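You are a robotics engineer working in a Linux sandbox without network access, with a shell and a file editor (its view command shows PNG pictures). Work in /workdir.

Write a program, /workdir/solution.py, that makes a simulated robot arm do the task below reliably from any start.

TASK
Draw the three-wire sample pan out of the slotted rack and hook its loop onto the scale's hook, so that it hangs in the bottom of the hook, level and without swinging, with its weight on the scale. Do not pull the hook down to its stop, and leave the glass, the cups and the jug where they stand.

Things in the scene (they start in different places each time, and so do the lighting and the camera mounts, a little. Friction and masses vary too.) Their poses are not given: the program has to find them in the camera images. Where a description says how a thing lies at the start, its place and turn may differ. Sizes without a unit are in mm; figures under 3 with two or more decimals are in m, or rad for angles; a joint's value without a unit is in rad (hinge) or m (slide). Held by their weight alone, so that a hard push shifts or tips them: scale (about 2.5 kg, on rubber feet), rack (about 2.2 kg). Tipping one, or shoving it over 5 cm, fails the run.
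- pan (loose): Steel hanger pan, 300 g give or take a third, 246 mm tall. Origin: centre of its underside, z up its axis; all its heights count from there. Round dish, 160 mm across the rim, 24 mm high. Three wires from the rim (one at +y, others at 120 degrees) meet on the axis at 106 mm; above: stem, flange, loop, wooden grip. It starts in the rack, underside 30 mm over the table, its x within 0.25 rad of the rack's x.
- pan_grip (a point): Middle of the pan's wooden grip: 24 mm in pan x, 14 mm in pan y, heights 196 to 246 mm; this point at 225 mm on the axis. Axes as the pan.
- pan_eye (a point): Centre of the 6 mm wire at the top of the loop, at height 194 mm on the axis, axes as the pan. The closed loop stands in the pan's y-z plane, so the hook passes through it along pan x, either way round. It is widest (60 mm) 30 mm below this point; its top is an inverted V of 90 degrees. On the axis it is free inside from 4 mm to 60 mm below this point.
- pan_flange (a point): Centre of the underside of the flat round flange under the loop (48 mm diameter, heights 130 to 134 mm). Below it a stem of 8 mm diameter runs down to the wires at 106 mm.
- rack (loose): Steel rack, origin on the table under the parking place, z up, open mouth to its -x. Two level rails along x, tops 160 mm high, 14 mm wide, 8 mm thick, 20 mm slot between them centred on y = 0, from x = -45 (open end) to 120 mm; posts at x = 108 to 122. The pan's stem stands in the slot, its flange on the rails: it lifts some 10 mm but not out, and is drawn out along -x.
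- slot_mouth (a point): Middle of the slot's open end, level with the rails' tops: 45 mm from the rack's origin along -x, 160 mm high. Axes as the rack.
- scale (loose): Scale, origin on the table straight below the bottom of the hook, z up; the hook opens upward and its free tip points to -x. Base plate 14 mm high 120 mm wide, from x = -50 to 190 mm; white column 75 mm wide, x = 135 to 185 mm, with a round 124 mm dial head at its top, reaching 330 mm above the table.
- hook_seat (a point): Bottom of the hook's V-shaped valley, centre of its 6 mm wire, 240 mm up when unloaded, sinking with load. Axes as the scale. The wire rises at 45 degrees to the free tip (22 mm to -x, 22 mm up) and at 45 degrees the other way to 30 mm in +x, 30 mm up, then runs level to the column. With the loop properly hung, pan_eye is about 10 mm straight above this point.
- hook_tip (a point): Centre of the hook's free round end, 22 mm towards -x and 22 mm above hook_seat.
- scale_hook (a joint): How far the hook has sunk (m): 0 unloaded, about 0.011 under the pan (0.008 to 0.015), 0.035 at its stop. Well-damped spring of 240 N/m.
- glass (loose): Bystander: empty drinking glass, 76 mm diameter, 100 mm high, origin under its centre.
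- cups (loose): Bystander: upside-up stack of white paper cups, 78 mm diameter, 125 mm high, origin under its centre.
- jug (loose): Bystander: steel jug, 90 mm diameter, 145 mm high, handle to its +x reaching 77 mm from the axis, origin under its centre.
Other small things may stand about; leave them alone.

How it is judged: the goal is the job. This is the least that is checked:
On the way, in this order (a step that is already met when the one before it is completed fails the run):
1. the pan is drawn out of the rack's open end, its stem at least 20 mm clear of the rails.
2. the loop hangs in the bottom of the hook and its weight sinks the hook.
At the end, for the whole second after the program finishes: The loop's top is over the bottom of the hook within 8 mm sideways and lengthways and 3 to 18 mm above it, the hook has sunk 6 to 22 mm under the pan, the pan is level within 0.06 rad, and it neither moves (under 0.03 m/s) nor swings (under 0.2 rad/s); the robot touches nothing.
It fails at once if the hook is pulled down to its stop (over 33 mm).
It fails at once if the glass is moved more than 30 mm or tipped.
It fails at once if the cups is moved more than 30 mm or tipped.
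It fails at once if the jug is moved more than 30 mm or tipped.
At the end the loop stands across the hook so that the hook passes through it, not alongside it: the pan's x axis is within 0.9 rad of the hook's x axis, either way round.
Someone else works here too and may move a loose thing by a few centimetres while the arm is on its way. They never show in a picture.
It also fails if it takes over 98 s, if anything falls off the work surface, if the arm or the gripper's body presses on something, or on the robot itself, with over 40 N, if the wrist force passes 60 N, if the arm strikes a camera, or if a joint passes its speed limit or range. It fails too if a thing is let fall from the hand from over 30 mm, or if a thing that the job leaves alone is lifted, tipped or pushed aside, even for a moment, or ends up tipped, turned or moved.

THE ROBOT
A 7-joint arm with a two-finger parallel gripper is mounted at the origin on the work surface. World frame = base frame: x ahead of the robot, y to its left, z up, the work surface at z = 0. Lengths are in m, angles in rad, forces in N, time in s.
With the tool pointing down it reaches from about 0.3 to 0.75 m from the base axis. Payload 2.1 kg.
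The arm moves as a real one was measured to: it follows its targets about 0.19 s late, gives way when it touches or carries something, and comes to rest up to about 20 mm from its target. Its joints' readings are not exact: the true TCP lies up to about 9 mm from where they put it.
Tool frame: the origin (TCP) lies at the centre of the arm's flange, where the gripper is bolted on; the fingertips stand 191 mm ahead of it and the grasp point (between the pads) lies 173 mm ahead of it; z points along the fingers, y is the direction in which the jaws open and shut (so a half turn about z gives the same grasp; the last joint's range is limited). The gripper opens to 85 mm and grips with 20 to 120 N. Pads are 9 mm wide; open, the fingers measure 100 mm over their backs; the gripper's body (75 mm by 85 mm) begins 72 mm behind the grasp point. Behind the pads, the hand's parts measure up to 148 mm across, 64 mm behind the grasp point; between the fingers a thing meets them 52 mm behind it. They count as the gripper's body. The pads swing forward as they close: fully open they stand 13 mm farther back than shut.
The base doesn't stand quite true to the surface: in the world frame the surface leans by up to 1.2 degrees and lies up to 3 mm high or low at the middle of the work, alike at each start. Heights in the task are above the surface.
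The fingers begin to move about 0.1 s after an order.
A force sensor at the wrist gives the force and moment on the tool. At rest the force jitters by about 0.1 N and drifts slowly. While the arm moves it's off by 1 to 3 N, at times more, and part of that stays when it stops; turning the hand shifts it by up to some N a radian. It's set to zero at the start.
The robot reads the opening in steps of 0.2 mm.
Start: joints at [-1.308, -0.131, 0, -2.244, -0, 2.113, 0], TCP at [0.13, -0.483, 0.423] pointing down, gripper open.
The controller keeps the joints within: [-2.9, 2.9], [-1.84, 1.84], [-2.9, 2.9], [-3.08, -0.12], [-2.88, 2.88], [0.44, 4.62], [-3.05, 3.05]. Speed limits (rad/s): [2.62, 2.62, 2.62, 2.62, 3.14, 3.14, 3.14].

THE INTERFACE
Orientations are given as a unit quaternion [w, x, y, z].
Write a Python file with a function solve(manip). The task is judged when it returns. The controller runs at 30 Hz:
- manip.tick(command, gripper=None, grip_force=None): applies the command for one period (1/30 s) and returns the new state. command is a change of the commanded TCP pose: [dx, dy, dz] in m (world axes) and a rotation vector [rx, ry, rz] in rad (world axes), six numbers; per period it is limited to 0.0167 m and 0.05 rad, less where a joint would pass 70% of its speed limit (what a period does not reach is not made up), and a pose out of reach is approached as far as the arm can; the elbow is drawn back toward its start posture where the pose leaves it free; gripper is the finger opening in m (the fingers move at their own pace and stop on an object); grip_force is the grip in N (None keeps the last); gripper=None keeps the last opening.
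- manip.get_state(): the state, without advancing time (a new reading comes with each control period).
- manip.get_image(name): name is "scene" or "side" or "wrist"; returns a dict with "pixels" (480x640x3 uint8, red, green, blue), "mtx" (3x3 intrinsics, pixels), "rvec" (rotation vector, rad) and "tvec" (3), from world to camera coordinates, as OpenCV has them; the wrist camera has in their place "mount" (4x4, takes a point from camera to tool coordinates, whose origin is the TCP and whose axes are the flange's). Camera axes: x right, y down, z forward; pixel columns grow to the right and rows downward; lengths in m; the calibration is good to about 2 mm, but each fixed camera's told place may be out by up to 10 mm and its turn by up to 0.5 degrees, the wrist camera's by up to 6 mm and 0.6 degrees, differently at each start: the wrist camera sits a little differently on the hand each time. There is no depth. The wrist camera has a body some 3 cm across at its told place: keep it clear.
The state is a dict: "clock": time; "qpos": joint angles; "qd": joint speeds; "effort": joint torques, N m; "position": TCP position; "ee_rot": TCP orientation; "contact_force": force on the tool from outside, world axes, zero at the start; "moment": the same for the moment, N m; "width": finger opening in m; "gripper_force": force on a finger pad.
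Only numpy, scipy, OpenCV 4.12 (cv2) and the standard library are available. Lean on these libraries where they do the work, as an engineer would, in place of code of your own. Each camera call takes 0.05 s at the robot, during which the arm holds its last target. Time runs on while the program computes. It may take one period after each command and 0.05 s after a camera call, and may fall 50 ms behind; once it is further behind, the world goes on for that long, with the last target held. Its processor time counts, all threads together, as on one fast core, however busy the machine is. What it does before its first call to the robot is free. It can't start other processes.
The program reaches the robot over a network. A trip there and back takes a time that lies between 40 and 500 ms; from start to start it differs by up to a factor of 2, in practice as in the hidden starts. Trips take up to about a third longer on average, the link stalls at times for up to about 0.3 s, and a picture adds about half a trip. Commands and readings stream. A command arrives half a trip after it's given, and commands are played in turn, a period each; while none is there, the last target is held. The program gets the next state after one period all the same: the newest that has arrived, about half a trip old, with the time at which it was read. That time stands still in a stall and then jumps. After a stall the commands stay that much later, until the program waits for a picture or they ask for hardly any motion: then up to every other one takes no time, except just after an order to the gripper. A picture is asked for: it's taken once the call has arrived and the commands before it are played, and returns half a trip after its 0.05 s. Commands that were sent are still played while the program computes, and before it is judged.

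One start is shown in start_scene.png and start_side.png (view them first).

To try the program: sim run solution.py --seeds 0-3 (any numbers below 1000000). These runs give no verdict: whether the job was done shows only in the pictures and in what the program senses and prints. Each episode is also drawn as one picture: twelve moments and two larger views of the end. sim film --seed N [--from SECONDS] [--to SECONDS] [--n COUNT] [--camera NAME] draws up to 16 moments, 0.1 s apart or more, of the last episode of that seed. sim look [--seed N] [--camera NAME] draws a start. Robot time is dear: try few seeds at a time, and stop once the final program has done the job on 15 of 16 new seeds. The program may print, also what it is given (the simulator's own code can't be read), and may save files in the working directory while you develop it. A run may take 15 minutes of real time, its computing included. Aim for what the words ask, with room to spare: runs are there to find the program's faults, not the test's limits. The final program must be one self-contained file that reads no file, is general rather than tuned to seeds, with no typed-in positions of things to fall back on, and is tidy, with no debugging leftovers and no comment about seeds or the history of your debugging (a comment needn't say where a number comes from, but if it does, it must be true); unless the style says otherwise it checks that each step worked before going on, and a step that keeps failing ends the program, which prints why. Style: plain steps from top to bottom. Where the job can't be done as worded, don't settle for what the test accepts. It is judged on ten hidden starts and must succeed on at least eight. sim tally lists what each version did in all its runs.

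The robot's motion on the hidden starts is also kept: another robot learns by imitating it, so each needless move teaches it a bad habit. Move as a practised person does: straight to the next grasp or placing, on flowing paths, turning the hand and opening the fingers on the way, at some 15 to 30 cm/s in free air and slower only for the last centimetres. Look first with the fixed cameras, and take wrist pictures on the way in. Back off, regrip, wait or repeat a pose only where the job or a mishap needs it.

View /workdir/start_scene.png

View /workdir/start_side.png

```bash
cd /workdir; ls -la; sim --help; nproc; python3 -V
```

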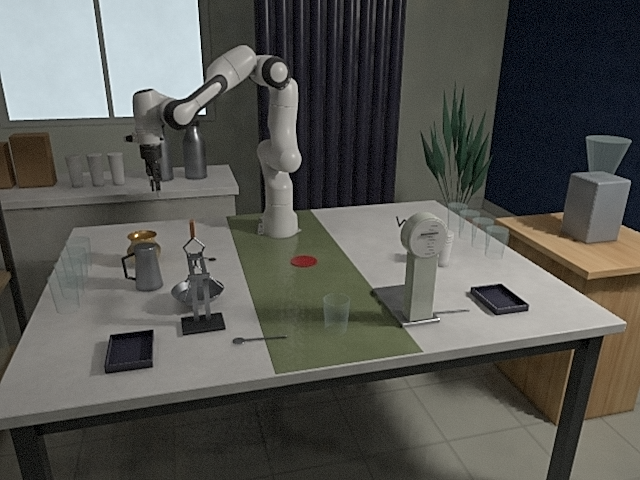

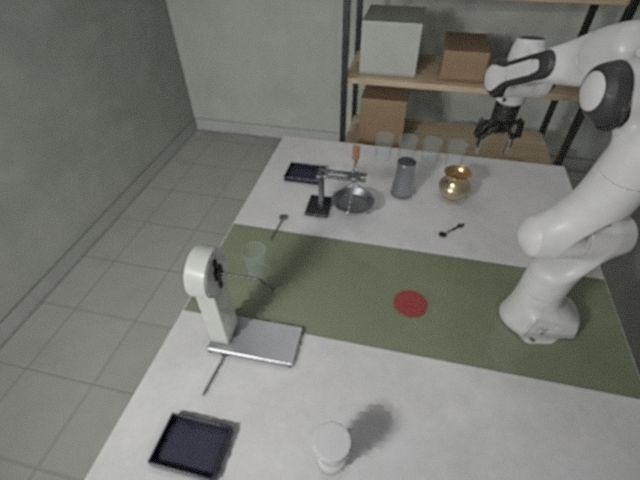

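```text
total 876
drwxr-xr-x  3 agent agent   4096 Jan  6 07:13 .
drwxr-xr-x 23 root  root    4096 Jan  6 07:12 ..
drwxr-xr-x  2 agent agent   4096 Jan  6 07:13 pics
-rw-r--r--  1 agent agent 472014 Jan  1  1970 start_scene.png
-rw-r--r--  1 agent agent 405805 Jan  1  1970 start_side.png
usage: sim [-h] {run,look,film,tally} ...

positional arguments:
  {run,look,film,tally}

options:
  -h, --help            show this help message and exit
4
Python 3.13.15
```

```bash
cd /workdir; for c in run look film tally; do sim $c --help; done; sim look --seed 1; sim look --seed 1 --camera wrist; ls pics
```

```text
usage: sim run [-h] [--seeds SEEDS] [--film] program

positional arguments:
  program

options:
  -h, --help     show this help message and exit
  --seeds SEEDS
  --film
usage: sim look [-h] [--seed SEED] [--camera CAMERA]

options:
  -h, --help       show this help message and exit
  --seed SEED
  --camera CAMERA
usage: sim film [-h] [--seed SEED] [--from START] [--to STOP] [--n N]
                [--camera CAMERA]

options:
  -h, --help       show this help message and exit
  --seed SEED
  --from START
  --to STOP
  --n N
  --camera CAMERA
usage: sim tally [-h] [program]

positional arguments:
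  program

options:
  -h, --help  show this help message and exit
picture: /workdir/pics/look_1.png
picture: /workdir/pics/look_2.png
look_1.png
look_2.png
```

View /workdir/pics/look_1.png

View /workdir/pics/look_2.png

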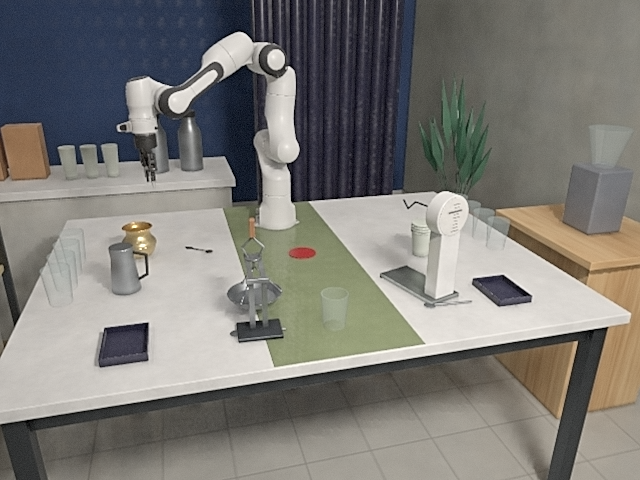

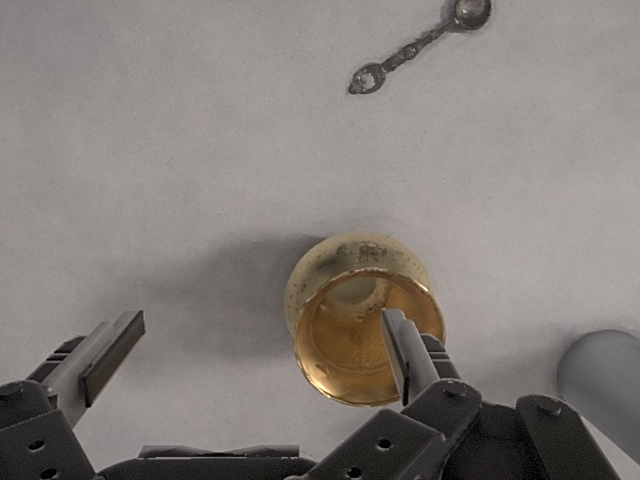

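```bash
cd /workdir; mkdir -p data; cat > cap.py <<'E'
import pickle, glob, numpy as np
def solve(manip):
    d={n:manip.get_image(n) for n in ("scene","side","wrist")}
    d["state"]=manip.get_state()
    k=len(glob.glob('/workdir/data/c*.pkl'))
    import hashlib
    h=hashlib.md5(d['scene']['pixels'].tobytes()).hexdigest()[:6]
    pickle.dump(d,open(f'/workdir/data/c_{h}.pkl','wb'))
    print(h)
    np.set_printoptions(precision=4,suppress=True)
    for n in ("scene","side","wrist"):
        print(n,{k:v for k,v in d[n].items() if k!='pixels'})
    print(d['state'])
E
time sim run cap.py --seeds 0-1; ls data pics
```

```text
seed 0: ran (2.75 s)
  peaks (forces smoothed over 0.04 s; joint_speed as a share of its limit): {'wrist_N': 0.05, 'joint_speed': 0.0}
  printed:
    c25bfc
    scene {'mtx': array([[528.3036,   0.    , 317.1544],
           [  0.    , 528.3036, 242.9633],
           [  0.    ,   0.    ,   1.    ]]), 'rvec': array([ 1.6215,  1.2722, -0.8359]), 'tvec': array([-0.1539, -0.0755,  2.21  ])}
    side {'mtx': array([[400.2548,   0.    , 317.9901],
           [  0.    , 400.2548, 245.7772],
           [  0.    ,   0.    ,   1.    ]]), 'rvec': array([ 0.3942, -2.8024,  1.1777]), 'tvec': array([0.6002, 0.253 , 1.1355])}
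    wrist {'mtx': array([[472.7198,   0.    , 314.1363],
           [  0.    , 472.7198, 230.7036],
           [  0.    ,   0.    ,   1.    ]]), 'mount': array([[-0.0002,  0.9662,  0.2576, -0.0714],
           [-1.    , -0.0004,  0.0007, -0.0144],
           [ 0.0008, -0.2576,  0.9662,  0.0209],
           [ 0.    ,  0.    ,  0.    ,  1.    ]])}
    {'clock': 1.2833, 'qpos': array([-1.308 , -0.1283, -0.    , -2.2449,  0.0001,  2.1126, -0.    ]), 'qd': array([ 0.0007, -0.0001,  0.0007,  0.0004, -0.0003,  0.001 , -0.0002]), 'effort': array([  0.3082, -26.5524,   0.2171,  23.6082,   0.6896,   2.5207,
            -0.0256]), 'position': array([ 0.1299, -0.4828,  0.4208]), 'ee_rot': array([-0.0012,  0.7937, -0.6084, -0.0015]), 'contact_force': array([ 0.0883, -0.1241,  0.0117]), 'moment': array([-0.001 , -0.0001,  0.0041]), 'gripper_force': 0.0, 'width': 0.085466}
seed 1: ran (3.05 s)
  peaks (forces smoothed over 0.04 s; joint_speed as a share of its limit): {'wrist_N': 0.05, 'joint_speed': 0.0}
  printed:
    5ac463
    scene {'mtx': array([[528.3036,   0.    , 317.1544],
           [  0.    , 528.3036, 242.9633],
           [  0.    ,   0.    ,   1.    ]]), 'rvec': array([ 1.6144,  1.2505, -0.8323]), 'tvec': array([-0.1677, -0.0826,  2.2013])}
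    side {'mtx': array([[400.2548,   0.    , 317.9901],
           [  0.    , 400.2548, 245.7772],
           [  0.    ,   0.    ,   1.    ]]), 'rvec': array([ 0.3253, -2.8018,  1.1639]), 'tvec': array([0.61  , 0.2207, 1.159 ])}
    wrist {'mtx': array([[472.7198,   0.    , 314.1363],
           [  0.    , 472.7198, 230.7036],
           [  0.    ,   0.    ,   1.    ]]), 'mount': array([[-0.0002,  0.9662,  0.2576, -0.0714],
           [-1.    , -0.0004,  0.0007, -0.0144],
           [ 0.0008, -0.2576,  0.9662,  0.0209],
           [ 0.    ,  0.    ,  0.    ,  1.    ]])}
    {'clock': 1.5833, 'qpos': array([-1.308 , -0.1284,  0.    , -2.2449,  0.    ,  2.1127, -0.    ]), 'qd': array([-0.0001, -0.0002,  0.0001,  0.0003, -0.0003,  0.0008, -0.0002]), 'effort': array([  0.3183, -26.5511,   0.2217,  23.6149,   0.6946,   2.5272,
            -0.0239]), 'position': array([ 0.1299, -0.4828,  0.4208]), 'ee_rot': array([-0.0012,  0.7937, -0.6083, -0.0015]), 'contact_force': array([-0.1281, -0.0701,  0.1016]), 'moment': array([ 0.0015, -0.0016,  0.0007]), 'gripper_force': 0.0, 'width': 0.085466}
2 run
data:
c_5ac463.pkl
c_c25bfc.pkl

pics:
look_1.png
look_2.png

real	0m12.105s
user	0m0.060s
sys	0m0.008s
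```

```bash
cd /workdir; sed -i '/np.set_print/,$d' cap.py; sim run cap.py --seeds 2-15 > cap.log; python3 - <<'E'
import re,os
t=open('cap.log').read()
for s,h in re.findall(r'seed (\d+):.*?printed:\s+(\w+)',t,re.S)+[('0','c25bfc'),('1','5ac463')]:
    os.rename(f'data/c_{h}.pkl',f'data/s{s}.pkl')
import pickle,cv2,numpy as np
for cam in ('scene','side'):
  for j in range(2):
    ims=[pickle.load(open(f'data/s{s}.pkl','rb'))[cam]['pixels'][:,:,::-1] for s in range(8*j,8*j+8)]
    ims=[i[140:400,60:560] if cam=='scene' else i[80:480,60:560] for i in ims]
    cv2.imwrite(f'pics/m_{cam}{j}.png',np.vstack([np.hstack(ims[:4]),np.hstack(ims[4:])]))
E
grep ran cap.log
```

View /workdir/pics/m_scene0.png

View /workdir/pics/m_side0.png

View /workdir/pics/m_scene1.png

View /workdir/pics/m_side1.png

```text
seed 2: ran (2.57 s)
seed 3: ran (2.69 s)
seed 4: ran (2.87 s)
seed 5: ran (2.63 s)
seed 6: ran (2.43 s)
seed 7: ran (2.76 s)
seed 8: ran (2.91 s)
seed 9: ran (2.7 s)
seed 10: ran (3.09 s)
seed 11: ran (2.74 s)
seed 12: ran (2.98 s)
seed 13: ran (2.8 s)
seed 14: ran (2.88 s)
seed 15: ran (2.62 s)
```

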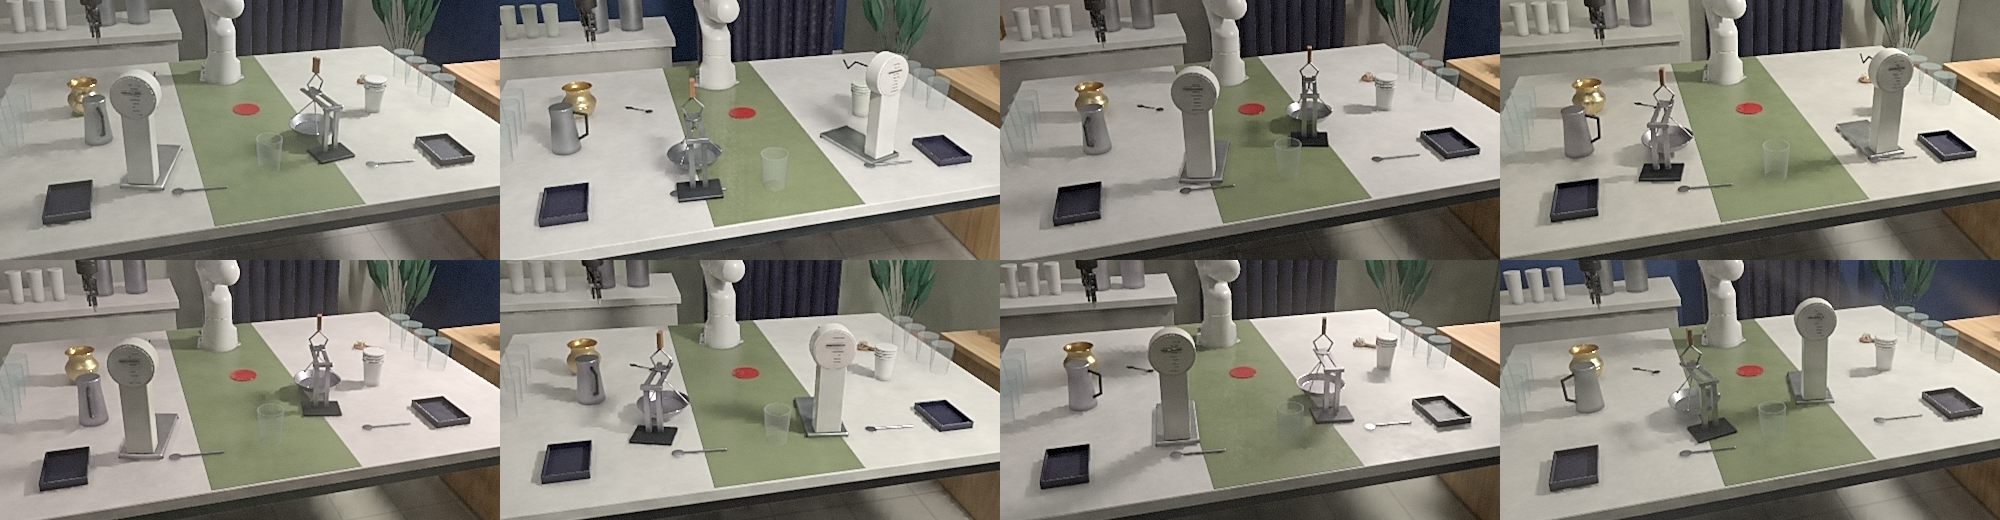

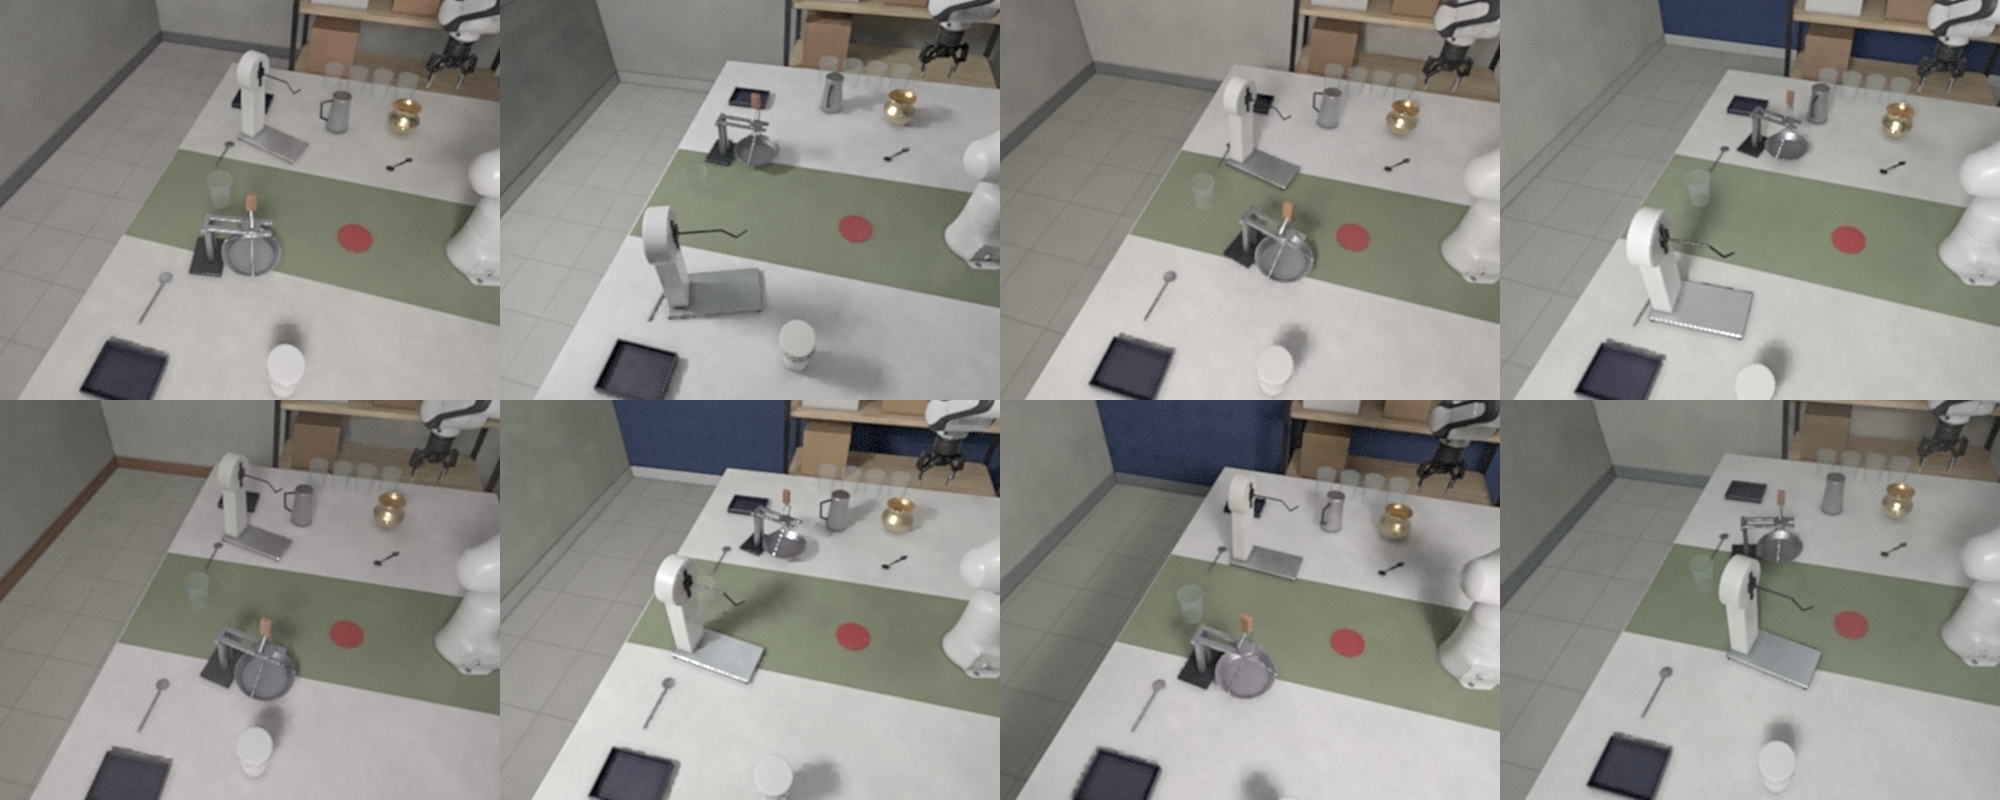

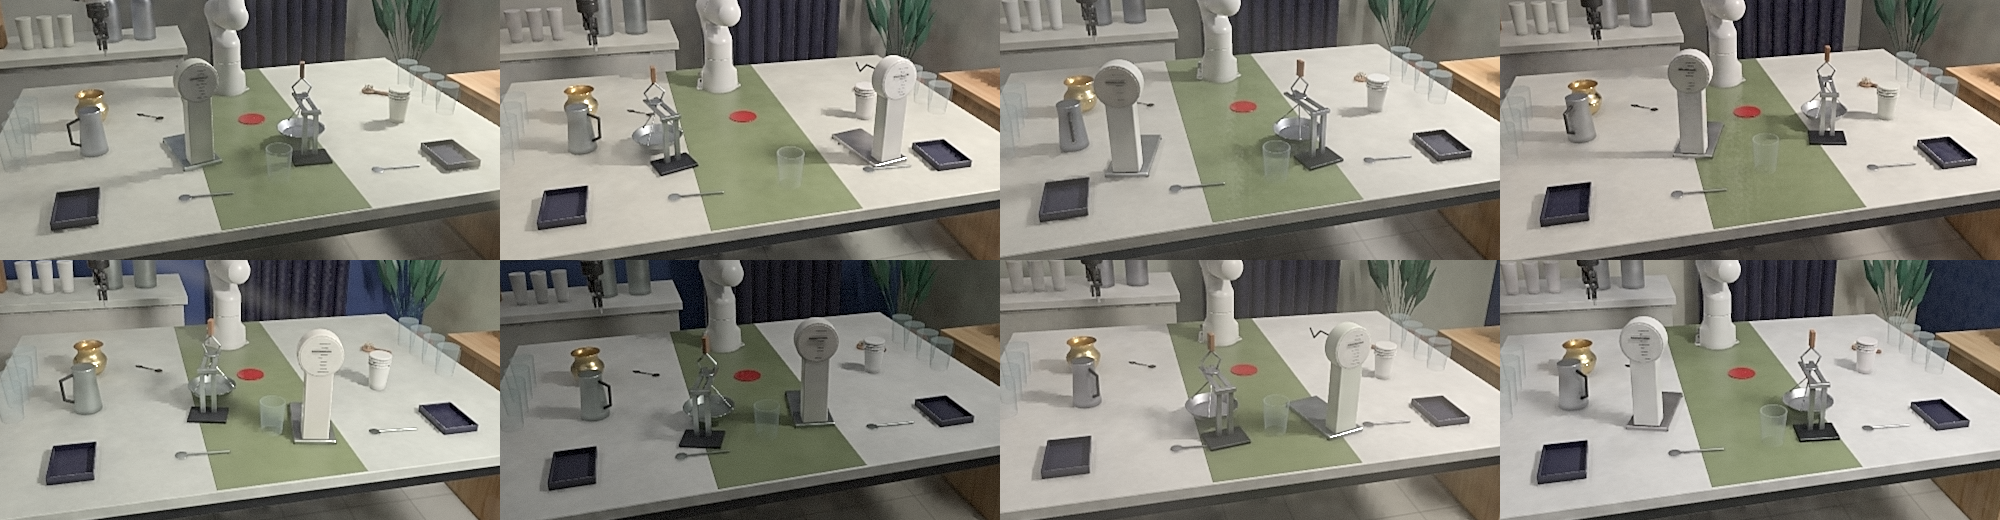

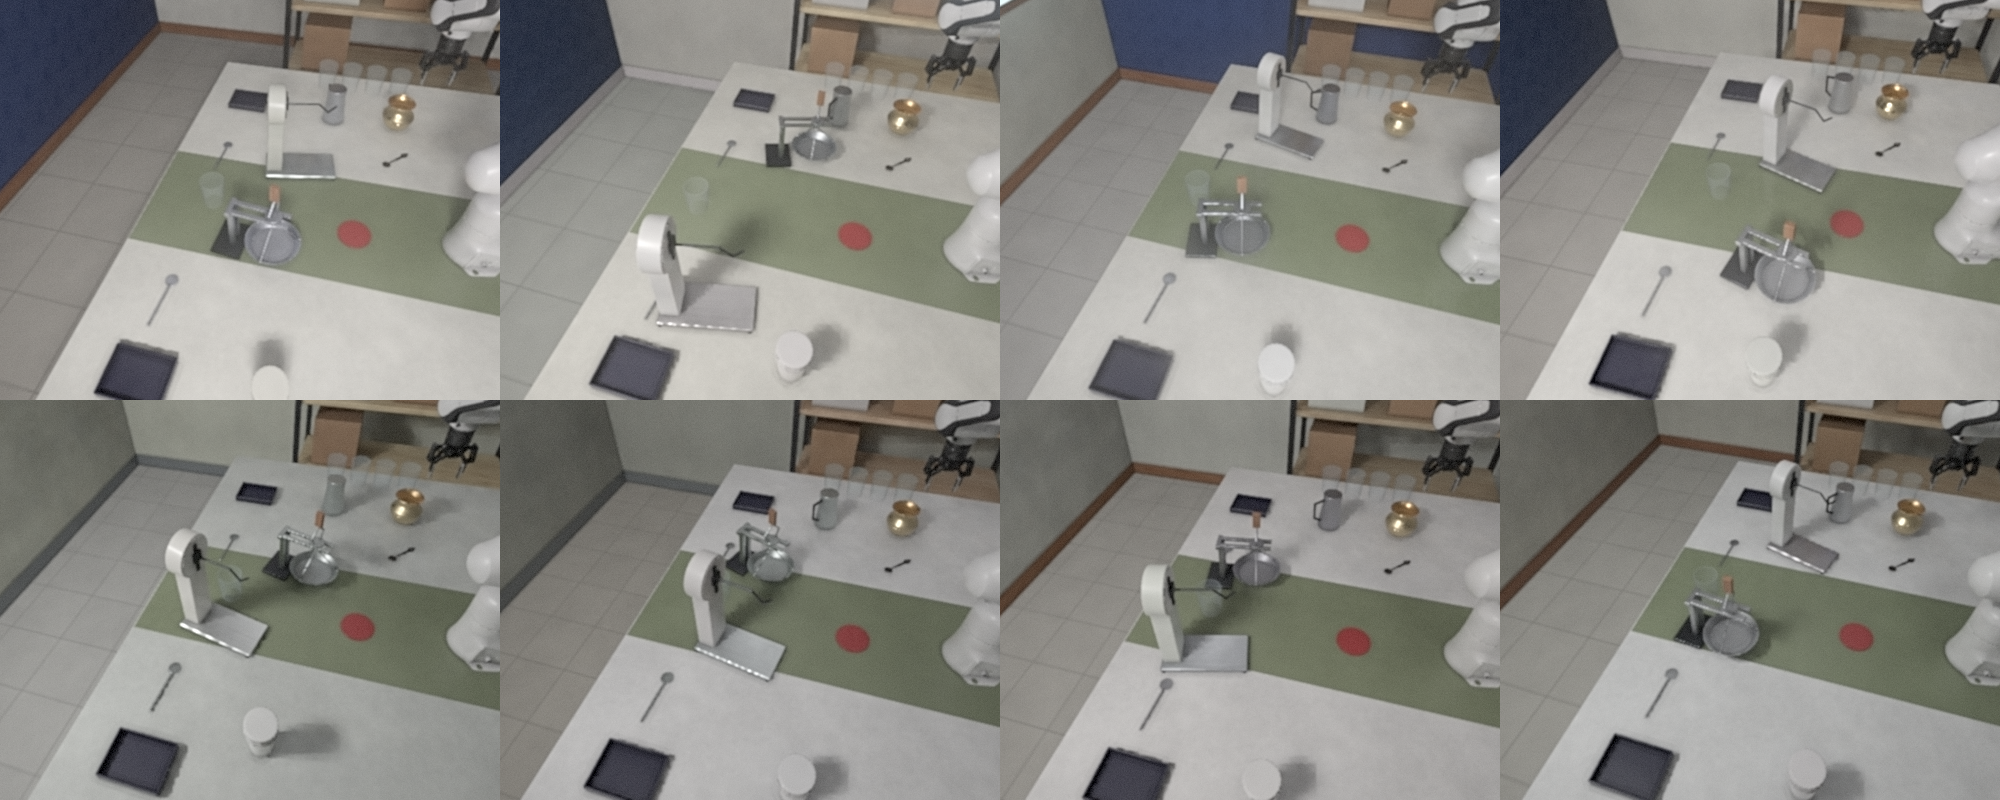

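```bash
cd /workdir; cat > util.py <<'E'
import pickle,cv2,numpy as np
np.set_printoptions(precision=4,suppress=True,linewidth=160)
def load(s): return pickle.load(open(f'/workdir/data/s{s}.pkl','rb'))
def crop(im,x,y,w,h,k): return cv2.resize(im[y:y+h,x:x+w,::-1],None,fx=k,fy=k,interpolation=cv2.INTER_CUBIC)
E
python3 - <<'E'
from util import *
a=load(0);b=load(1)
r1=np.hstack([crop(a['side']['pixels'],230,250,140,140,5),crop(a['side']['pixels'],260,120,140,140,5)])
r2=np.hstack([crop(b['side']['pixels'],190,270,140,140,5),crop(b['scene']['pixels'],380,180,140,140,5)])
r3=np.hstack([crop(b['scene']['pixels'],190,210,140,140,5),crop(a['scene']['pixels'],310,180,140,140,5)])
cv2.imwrite('pics/z.png',np.vstack([r1,r2,r3]))
for n in('scene','side'):
    R=cv2.Rodrigues(a[n]['rvec'])[0];print(-R.T@a[n]['tvec'])
E
```

View /workdir/pics/z.png

```text
[ 2.0436 -0.3726  0.7736]
[0.4393 0.7739 0.96  ]
```

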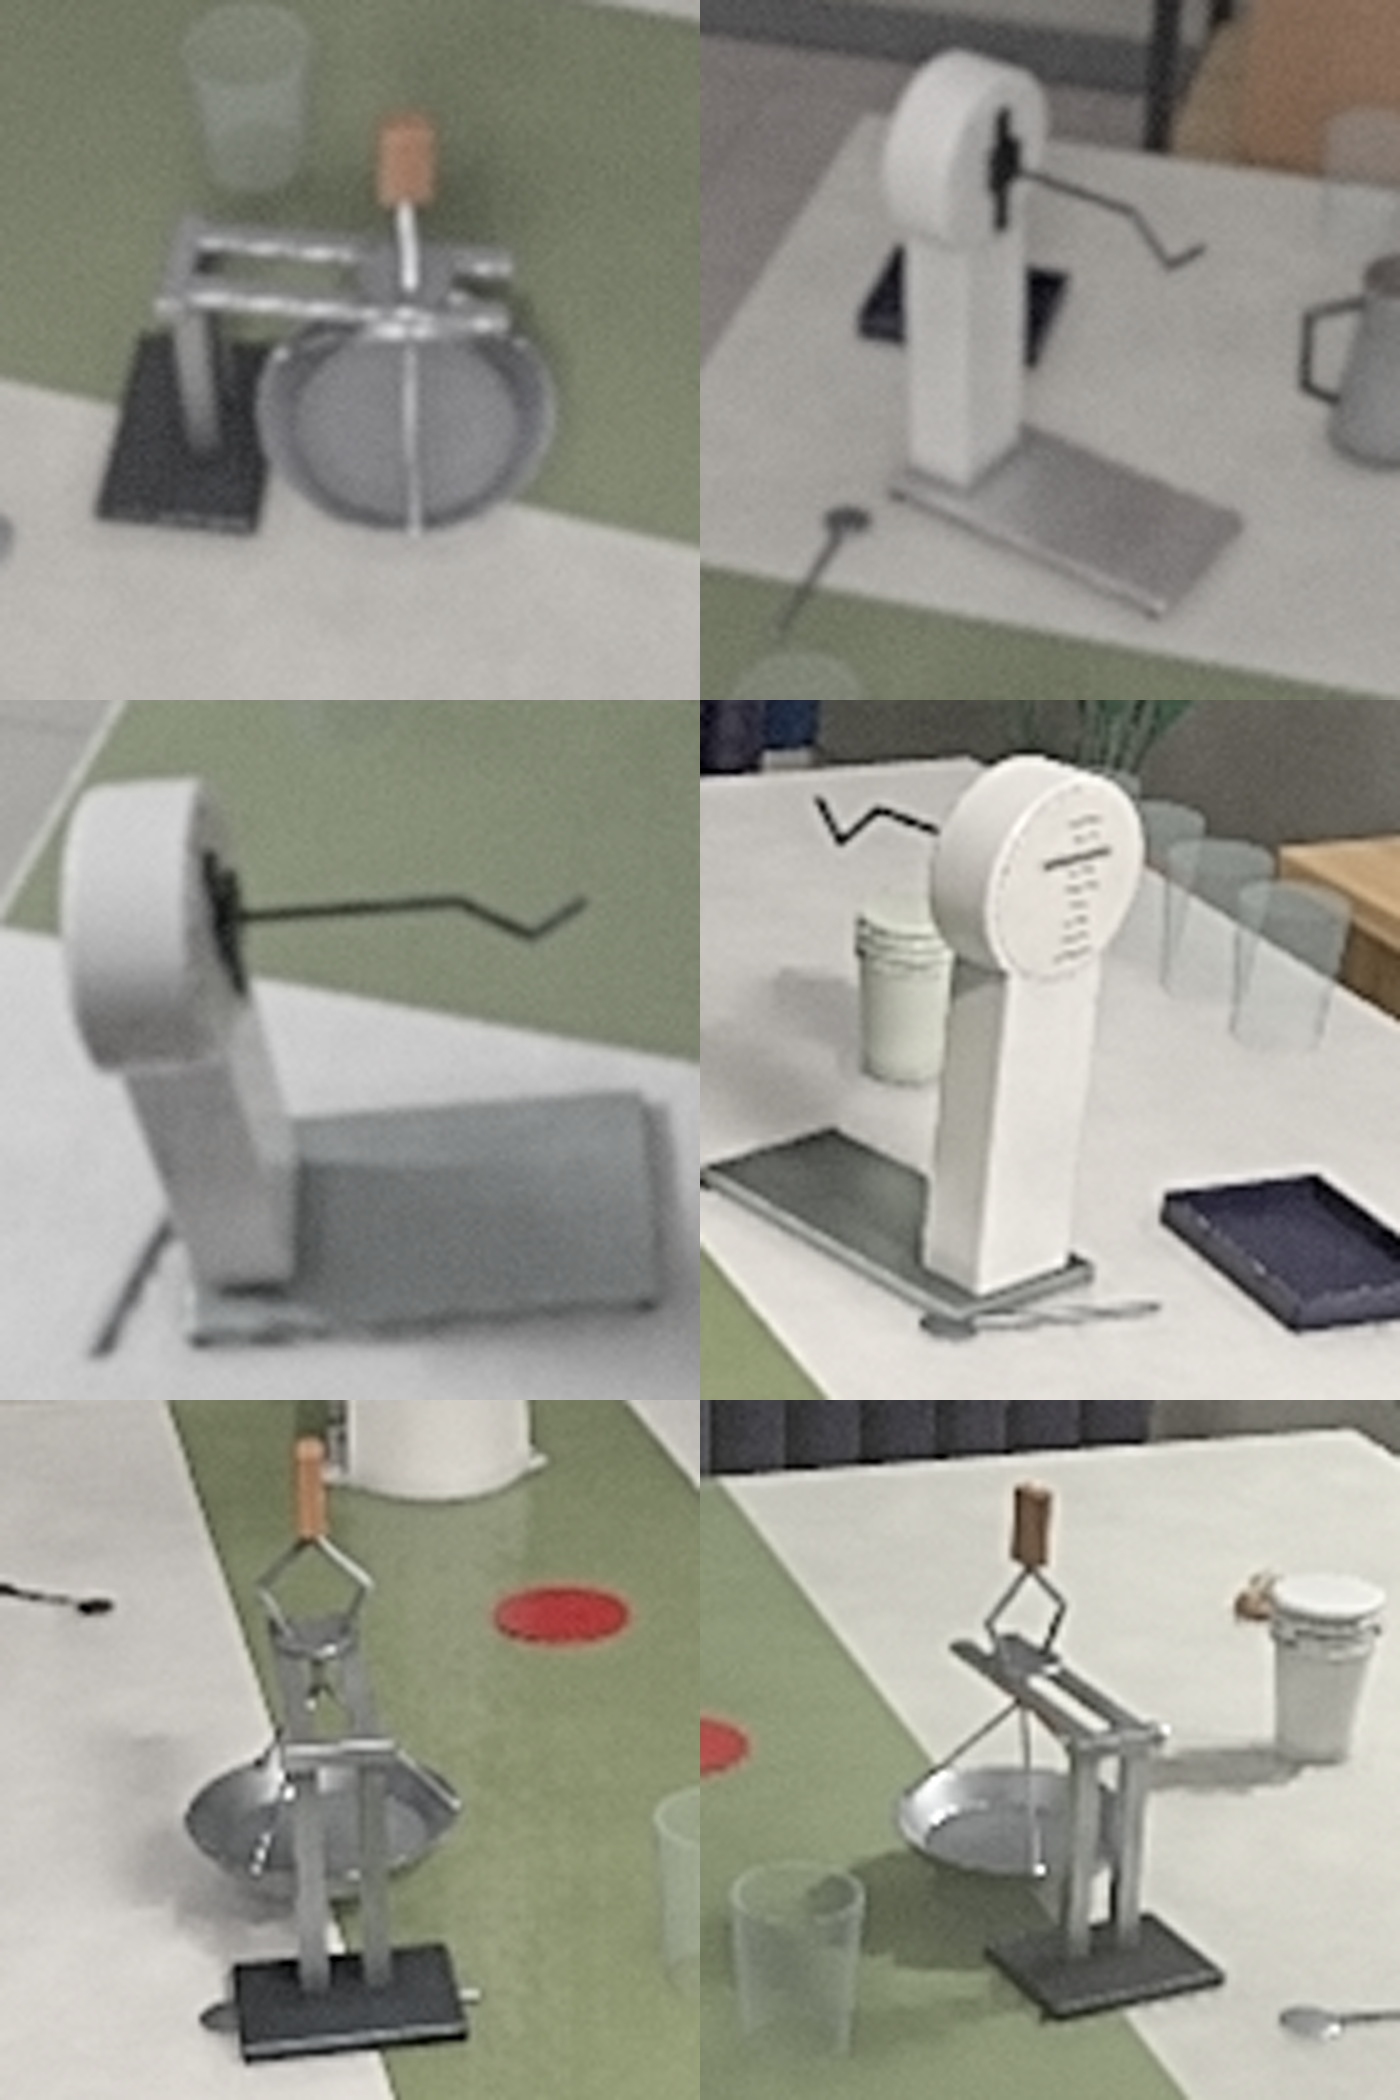

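```bash
cd /workdir; cat > vis.py <<'E'
import numpy as np, cv2
from scipy import ndimage, optimize
from scipy.spatial.transform import Rotation as Rot

def line(a,b,n):
    a,b=np.array(a,float)/1e3,np.array(b,float)/1e3
    t=(np.arange(n)[:,None]+.5)/n
    return np.hstack([a+t*(b-a),np.tile((b-a)/np.linalg.norm(b-a),(n,1))])
def ring(c,r,n,axes=(0,1)):
    a=np.arange(n)*2*np.pi/n
    u,v=np.eye(3)[list(axes)]
    cs,sn=np.cos(a)[:,None],np.sin(a)[:,None]
    return np.hstack([(np.array(c)+r*(cs*u+sn*v))/1e3,cs*v-sn*u])
def rect(x0,x1,y,z,nx,ny):
    return np.vstack([line((x0,s,z),(x1,s,z),nx) for s in(-y,y)]+[line((x,-y,z),(x,y,z),ny) for x in (x0,x1)])
HOOK=np.vstack([line((-22,0,262),(0,0,240),4),line((0,0,240),(30,0,270),5),line((30,0,270),(125,0,270),9)])
SCALE=np.vstack([HOOK,rect(-50,190,60,14,9,5),ring((135,0,268),62,12,(1,2)),ring((185,0,268),62,12,(1,2))]
   +[line((x,y,20),(x,y,205),5) for x in(135,185) for y in(-37.5,37.5)])
RACK=np.vstack([line((-45,y,158),(120,y,158),7) for y in(-24,-10,10,24)]+[rect(85,155,60,12,4,6),ring((0,0,54),80,20)]
   +[line((115,y,20),(115,y,150),4) for y in(-24,-10,10,24)])
class View:
    def __init__(s,pix,K,R,t):
        s.pix,s.K,s.R,s.t=pix,K,R,t
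        f=np.log(cv2.GaussianBlur(pix.astype(np.float32),(0,0),.8)+20)
        gx,gy=cv2.Sobel(f,-1,1,0)/8,cv2.Sobel(f,-1,0,1)/8
        xx,yy,xy=[(a*b).mean(2) for a,b in((gx,gx),(gy,gy),(gx,gy))]
        s.edges=np.dstack([xx-yy,2*xy])/(xx+yy+.02**2)[...,None]
    def project(s,p):
        q=(p@s.R.T+s.t)@s.K.T
        return q[...,:2]/q[...,2:]
    def sample(s,m,uv):
        uv=uv.astype(np.float32)
        return cv2.remap(m,uv,None,cv2.INTER_LINEAR)
    def score(s,model,poses,m):
        c,sn=np.cos(poses[:,3]),np.sin(poses[:,3])
        P=s.K@s.R
        A=np.stack([np.outer(c,P[:,0])+np.outer(sn,P[:,1]),np.outer(c,P[:,1])-np.outer(sn,P[:,0]),np.tile(P[:,2],(len(c),1)),poses[:,:3]@P.T+s.K@s.t],-1).astype(np.float32).transpose(1,0,2)
        q=A@np.c_[model[:,:3],np.ones(len(model))].T.astype(np.float32)
        d=A[...,:3]@model[:,3:].T.astype(np.float32)
        u,v=q[0]/q[2],q[1]/q[2]
        du,dv=d[0]-u*d[2],d[1]-v*d[2]
        e=cv2.remap(m,u,v,cv2.INTER_LINEAR)
        return ((e[...,0]*(dv*dv-du*du)-2*e[...,1]*du*dv)/(du*du+dv*dv+1e-6)).mean(1)
def fixed(d): return View(d['pixels'],d['mtx'],cv2.Rodrigues(d['rvec'])[0],d['tvec'])
def grid(*ax): return np.stack(np.meshgrid(*ax,indexing='ij'),-1).reshape(-1,len(ax))
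def place(model,p): return model[:,:3]@Rot.from_euler('z',p[3]).as_matrix().T+p[:3]
def orange(pix):
    r,g,b=cv2.split(cv2.GaussianBlur(pix.astype(np.float32),(0,0),1)+5)
    return np.clip((r/g-1.12)/.2,0,1)*np.clip((g/b-1.0)/.1,0,1)
def search(views,model,extra=None):
    xs,ys,ws=np.arange(.3,.76,.015),np.arange(-.5,.5,.015),np.arange(-.9,.91,.15)
    poses=grid(xs,ys,[0],ws)
    tot=0
    for v in views:
        sc=v.score(model,poses,cv2.GaussianBlur(v.edges,(0,0),2.5)).reshape(len(xs),len(ys),len(ws))
        tot=tot+ndimage.maximum_filter(sc,(3,3,1))+sc
    peaks=np.flatnonzero(tot==ndimage.maximum_filter(tot,5))
    peaks=peaks[np.argsort(-tot.ravel()[peaks])[:8]]
    near=grid(np.arange(-6,7)*.004,np.arange(-6,7)*.004,[0],np.arange(-4,5)*.04)
    out=[]
    for k in peaks:
        sc=[v.score(model,poses[k]+near,cv2.GaussianBlur(v.edges,(0,0),.8)) for v in views]
        out.append((sum(s.max() for s in sc),[poses[k]+near[s.argmax()] for s in sc],[s.max() for s in sc]))
    out.sort(key=lambda o:-o[0])
    return out
E
cat > t1.py <<'E'
from util import *; from vis import *; import time
tiles=[]
for s in range(16):
    d=load(s);t=time.process_time();V=[fixed(d['scene']),fixed(d['side'])]
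    row=[]
    for nm,M in(('scale',SCALE),('rack',RACK)):
        o=search(V,M)
        print(s,nm,o[0][1][0],o[0][1][1],np.array(o[0][2]),round(float(o[1][0]),2),round(time.process_time()-t,2))
        for v,p in zip(V,o[0][1]):
            uv=v.project(place(M,p));c=(uv.min(0)+uv.max(0))/2
            x,y=(c-65).astype(int);im=crop(v.pix,x,y,130,130,3.5).copy()
            for q in uv: cv2.circle(im,tuple(((q-[x,y]+.5)*3.5).astype(int)),1,(0,0,255),-1)
            row.append(im)
    tiles.append(np.hstack(row))
cv2.imwrite('pics/z.png',np.vstack([tiles[i] for i in(0,7,9,13)]))
E
OMP_NUM_THREADS=1 python3 t1.py
```

View /workdir/pics/z.png

```text
0 scale [ 0.581 -0.309  0.    -0.3  ] [ 0.585 -0.281  0.    -0.34 ] [0.3801 0.4578] 0.39 1.4
0 rack [0.561 0.198 0.    0.19 ] [0.589 0.194 0.    0.19 ] [0.479  0.5326] 0.48 1.82
1 scale [0.608 0.299 0.    0.3  ] [0.604 0.299 0.    0.34 ] [0.4549 0.4406] 0.41 0.5
1 rack [ 0.713 -0.204  0.    -0.07 ] [ 0.685 -0.192  0.    -0.03 ] [0.3634 0.4597] 0.43 0.88
2 scale [ 0.639 -0.178  0.    -0.26 ] [ 0.607 -0.15   0.    -0.26 ] [0.4192 0.4435] 0.39 0.52
2 rack [ 0.505  0.19   0.    -0.3  ] [ 0.521  0.198  0.    -0.3  ] [0.4797 0.4363] 0.48 0.91
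3 scale [0.612 0.324 0.    0.08 ] [0.604 0.332 0.    0.04 ] [0.3344 0.4867] 0.39 1.13
3 rack [ 0.612 -0.294  0.    -0.26 ] [ 0.584 -0.294  0.    -0.22 ] [0.4424 0.5077] 0.35 1.55
4 scale [ 0.607 -0.317  0.    -0.26 ] [ 0.603 -0.281  0.    -0.26 ] [0.3726 0.4474] 0.52 0.52
4 rack [ 0.505  0.239  0.    -0.23 ] [ 0.537  0.239  0.    -0.23 ] [0.4425 0.4325] 0.47 0.96
5 scale [ 0.63   0.178  0.    -0.15 ] [ 0.63  0.19  0.   -0.15] [0.3887 0.4987] 0.34 0.68
5 rack [ 0.6   -0.298  0.    -0.3  ] [ 0.596 -0.282  0.    -0.26 ] [0.475 0.429] 0.39 1.36
6 scale [ 0.594 -0.253  0.    -0.07 ] [ 0.57  -0.233  0.    -0.19 ] [0.3856 0.4373] 0.45 0.6
6 rack [ 0.593  0.223  0.    -0.11 ] [ 0.601  0.231  0.    -0.07 ] [0.3806 0.4112] 0.35 0.98
7 scale [ 0.445  0.214  0.    -0.23 ] [ 0.461  0.202  0.    -0.19 ] [0.4838 0.5524] 0.4 0.51
7 rack [ 0.584 -0.2    0.     0.19 ] [ 0.592 -0.204  0.     0.31 ] [0.3334 0.3893] 0.45 0.91
8 scale [ 0.489 -0.234  0.     0.19 ] [ 0.461 -0.254  0.     0.19 ] [0.2878 0.5323] 0.37 1.21
8 rack [ 0.594  0.13   0.    -0.08 ] [ 0.558  0.138  0.    -0.12 ] [0.4537 0.4157] 0.42 1.68
9 scale [0.588 0.347 0.    0.23 ] [0.6   0.359 0.    0.19 ] [0.4382 0.4181] 0.4 0.9
9 rack [ 0.525 -0.287  0.     0.3  ] [ 0.505 -0.255  0.     0.3  ] [0.4382 0.5729] 0.41 1.46
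10 scale [ 0.564 -0.347  0.    -0.22 ] [ 0.532 -0.311  0.    -0.38 ] [0.3402 0.456 ] 0.43 0.88
10 rack [0.653 0.134 0.    0.26 ] [0.641 0.146 0.    0.26 ] [0.4986 0.3824] 0.32 1.4
11 scale [ 0.45  -0.163  0.    -0.3  ] [ 0.454 -0.147  0.    -0.3  ] [0.3884 0.4997] 0.37 0.5
11 rack [ 0.46   0.254  0.    -0.23 ] [ 0.488  0.262  0.    -0.23 ] [0.4695 0.4331] 0.42 0.92
12 scale [ 0.684  0.138  0.    -0.23 ] [ 0.648  0.154  0.    -0.19 ] [0.3651 0.5614] 0.42 0.53
12 rack [ 0.519 -0.14   0.    -0.23 ] [ 0.499 -0.136  0.    -0.15 ] [0.2936 0.3853] 0.36 0.97
13 scale [ 0.594  0.164  0.    -0.19 ] [ 0.566  0.168  0.    -0.15 ] [0.391  0.5184] 0.43 0.64
13 rack [ 0.639 -0.159  0.    -0.34 ] [ 0.615 -0.151  0.    -0.34 ] [0.3023 0.4141] 0.44 1.14
14 scale [0.66  0.164 0.    0.26 ] [0.668 0.168 0.    0.26 ] [0.4068 0.5206] 0.41 0.85
14 rack [ 0.679 -0.152  0.     0.19 ] [ 0.679 -0.144  0.     0.19 ] [0.3642 0.4705] 0.42 1.42
15 scale [ 0.519 -0.271  0.    -0.34 ] [ 0.487 -0.255  0.    -0.38 ] [0.2861 0.4778] 0.53 0.93
15 rack [ 0.687  0.152  0.    -0.11 ] [ 0.667  0.164  0.    -0.07 ] [0.499  0.4998] 0.37 1.48
```

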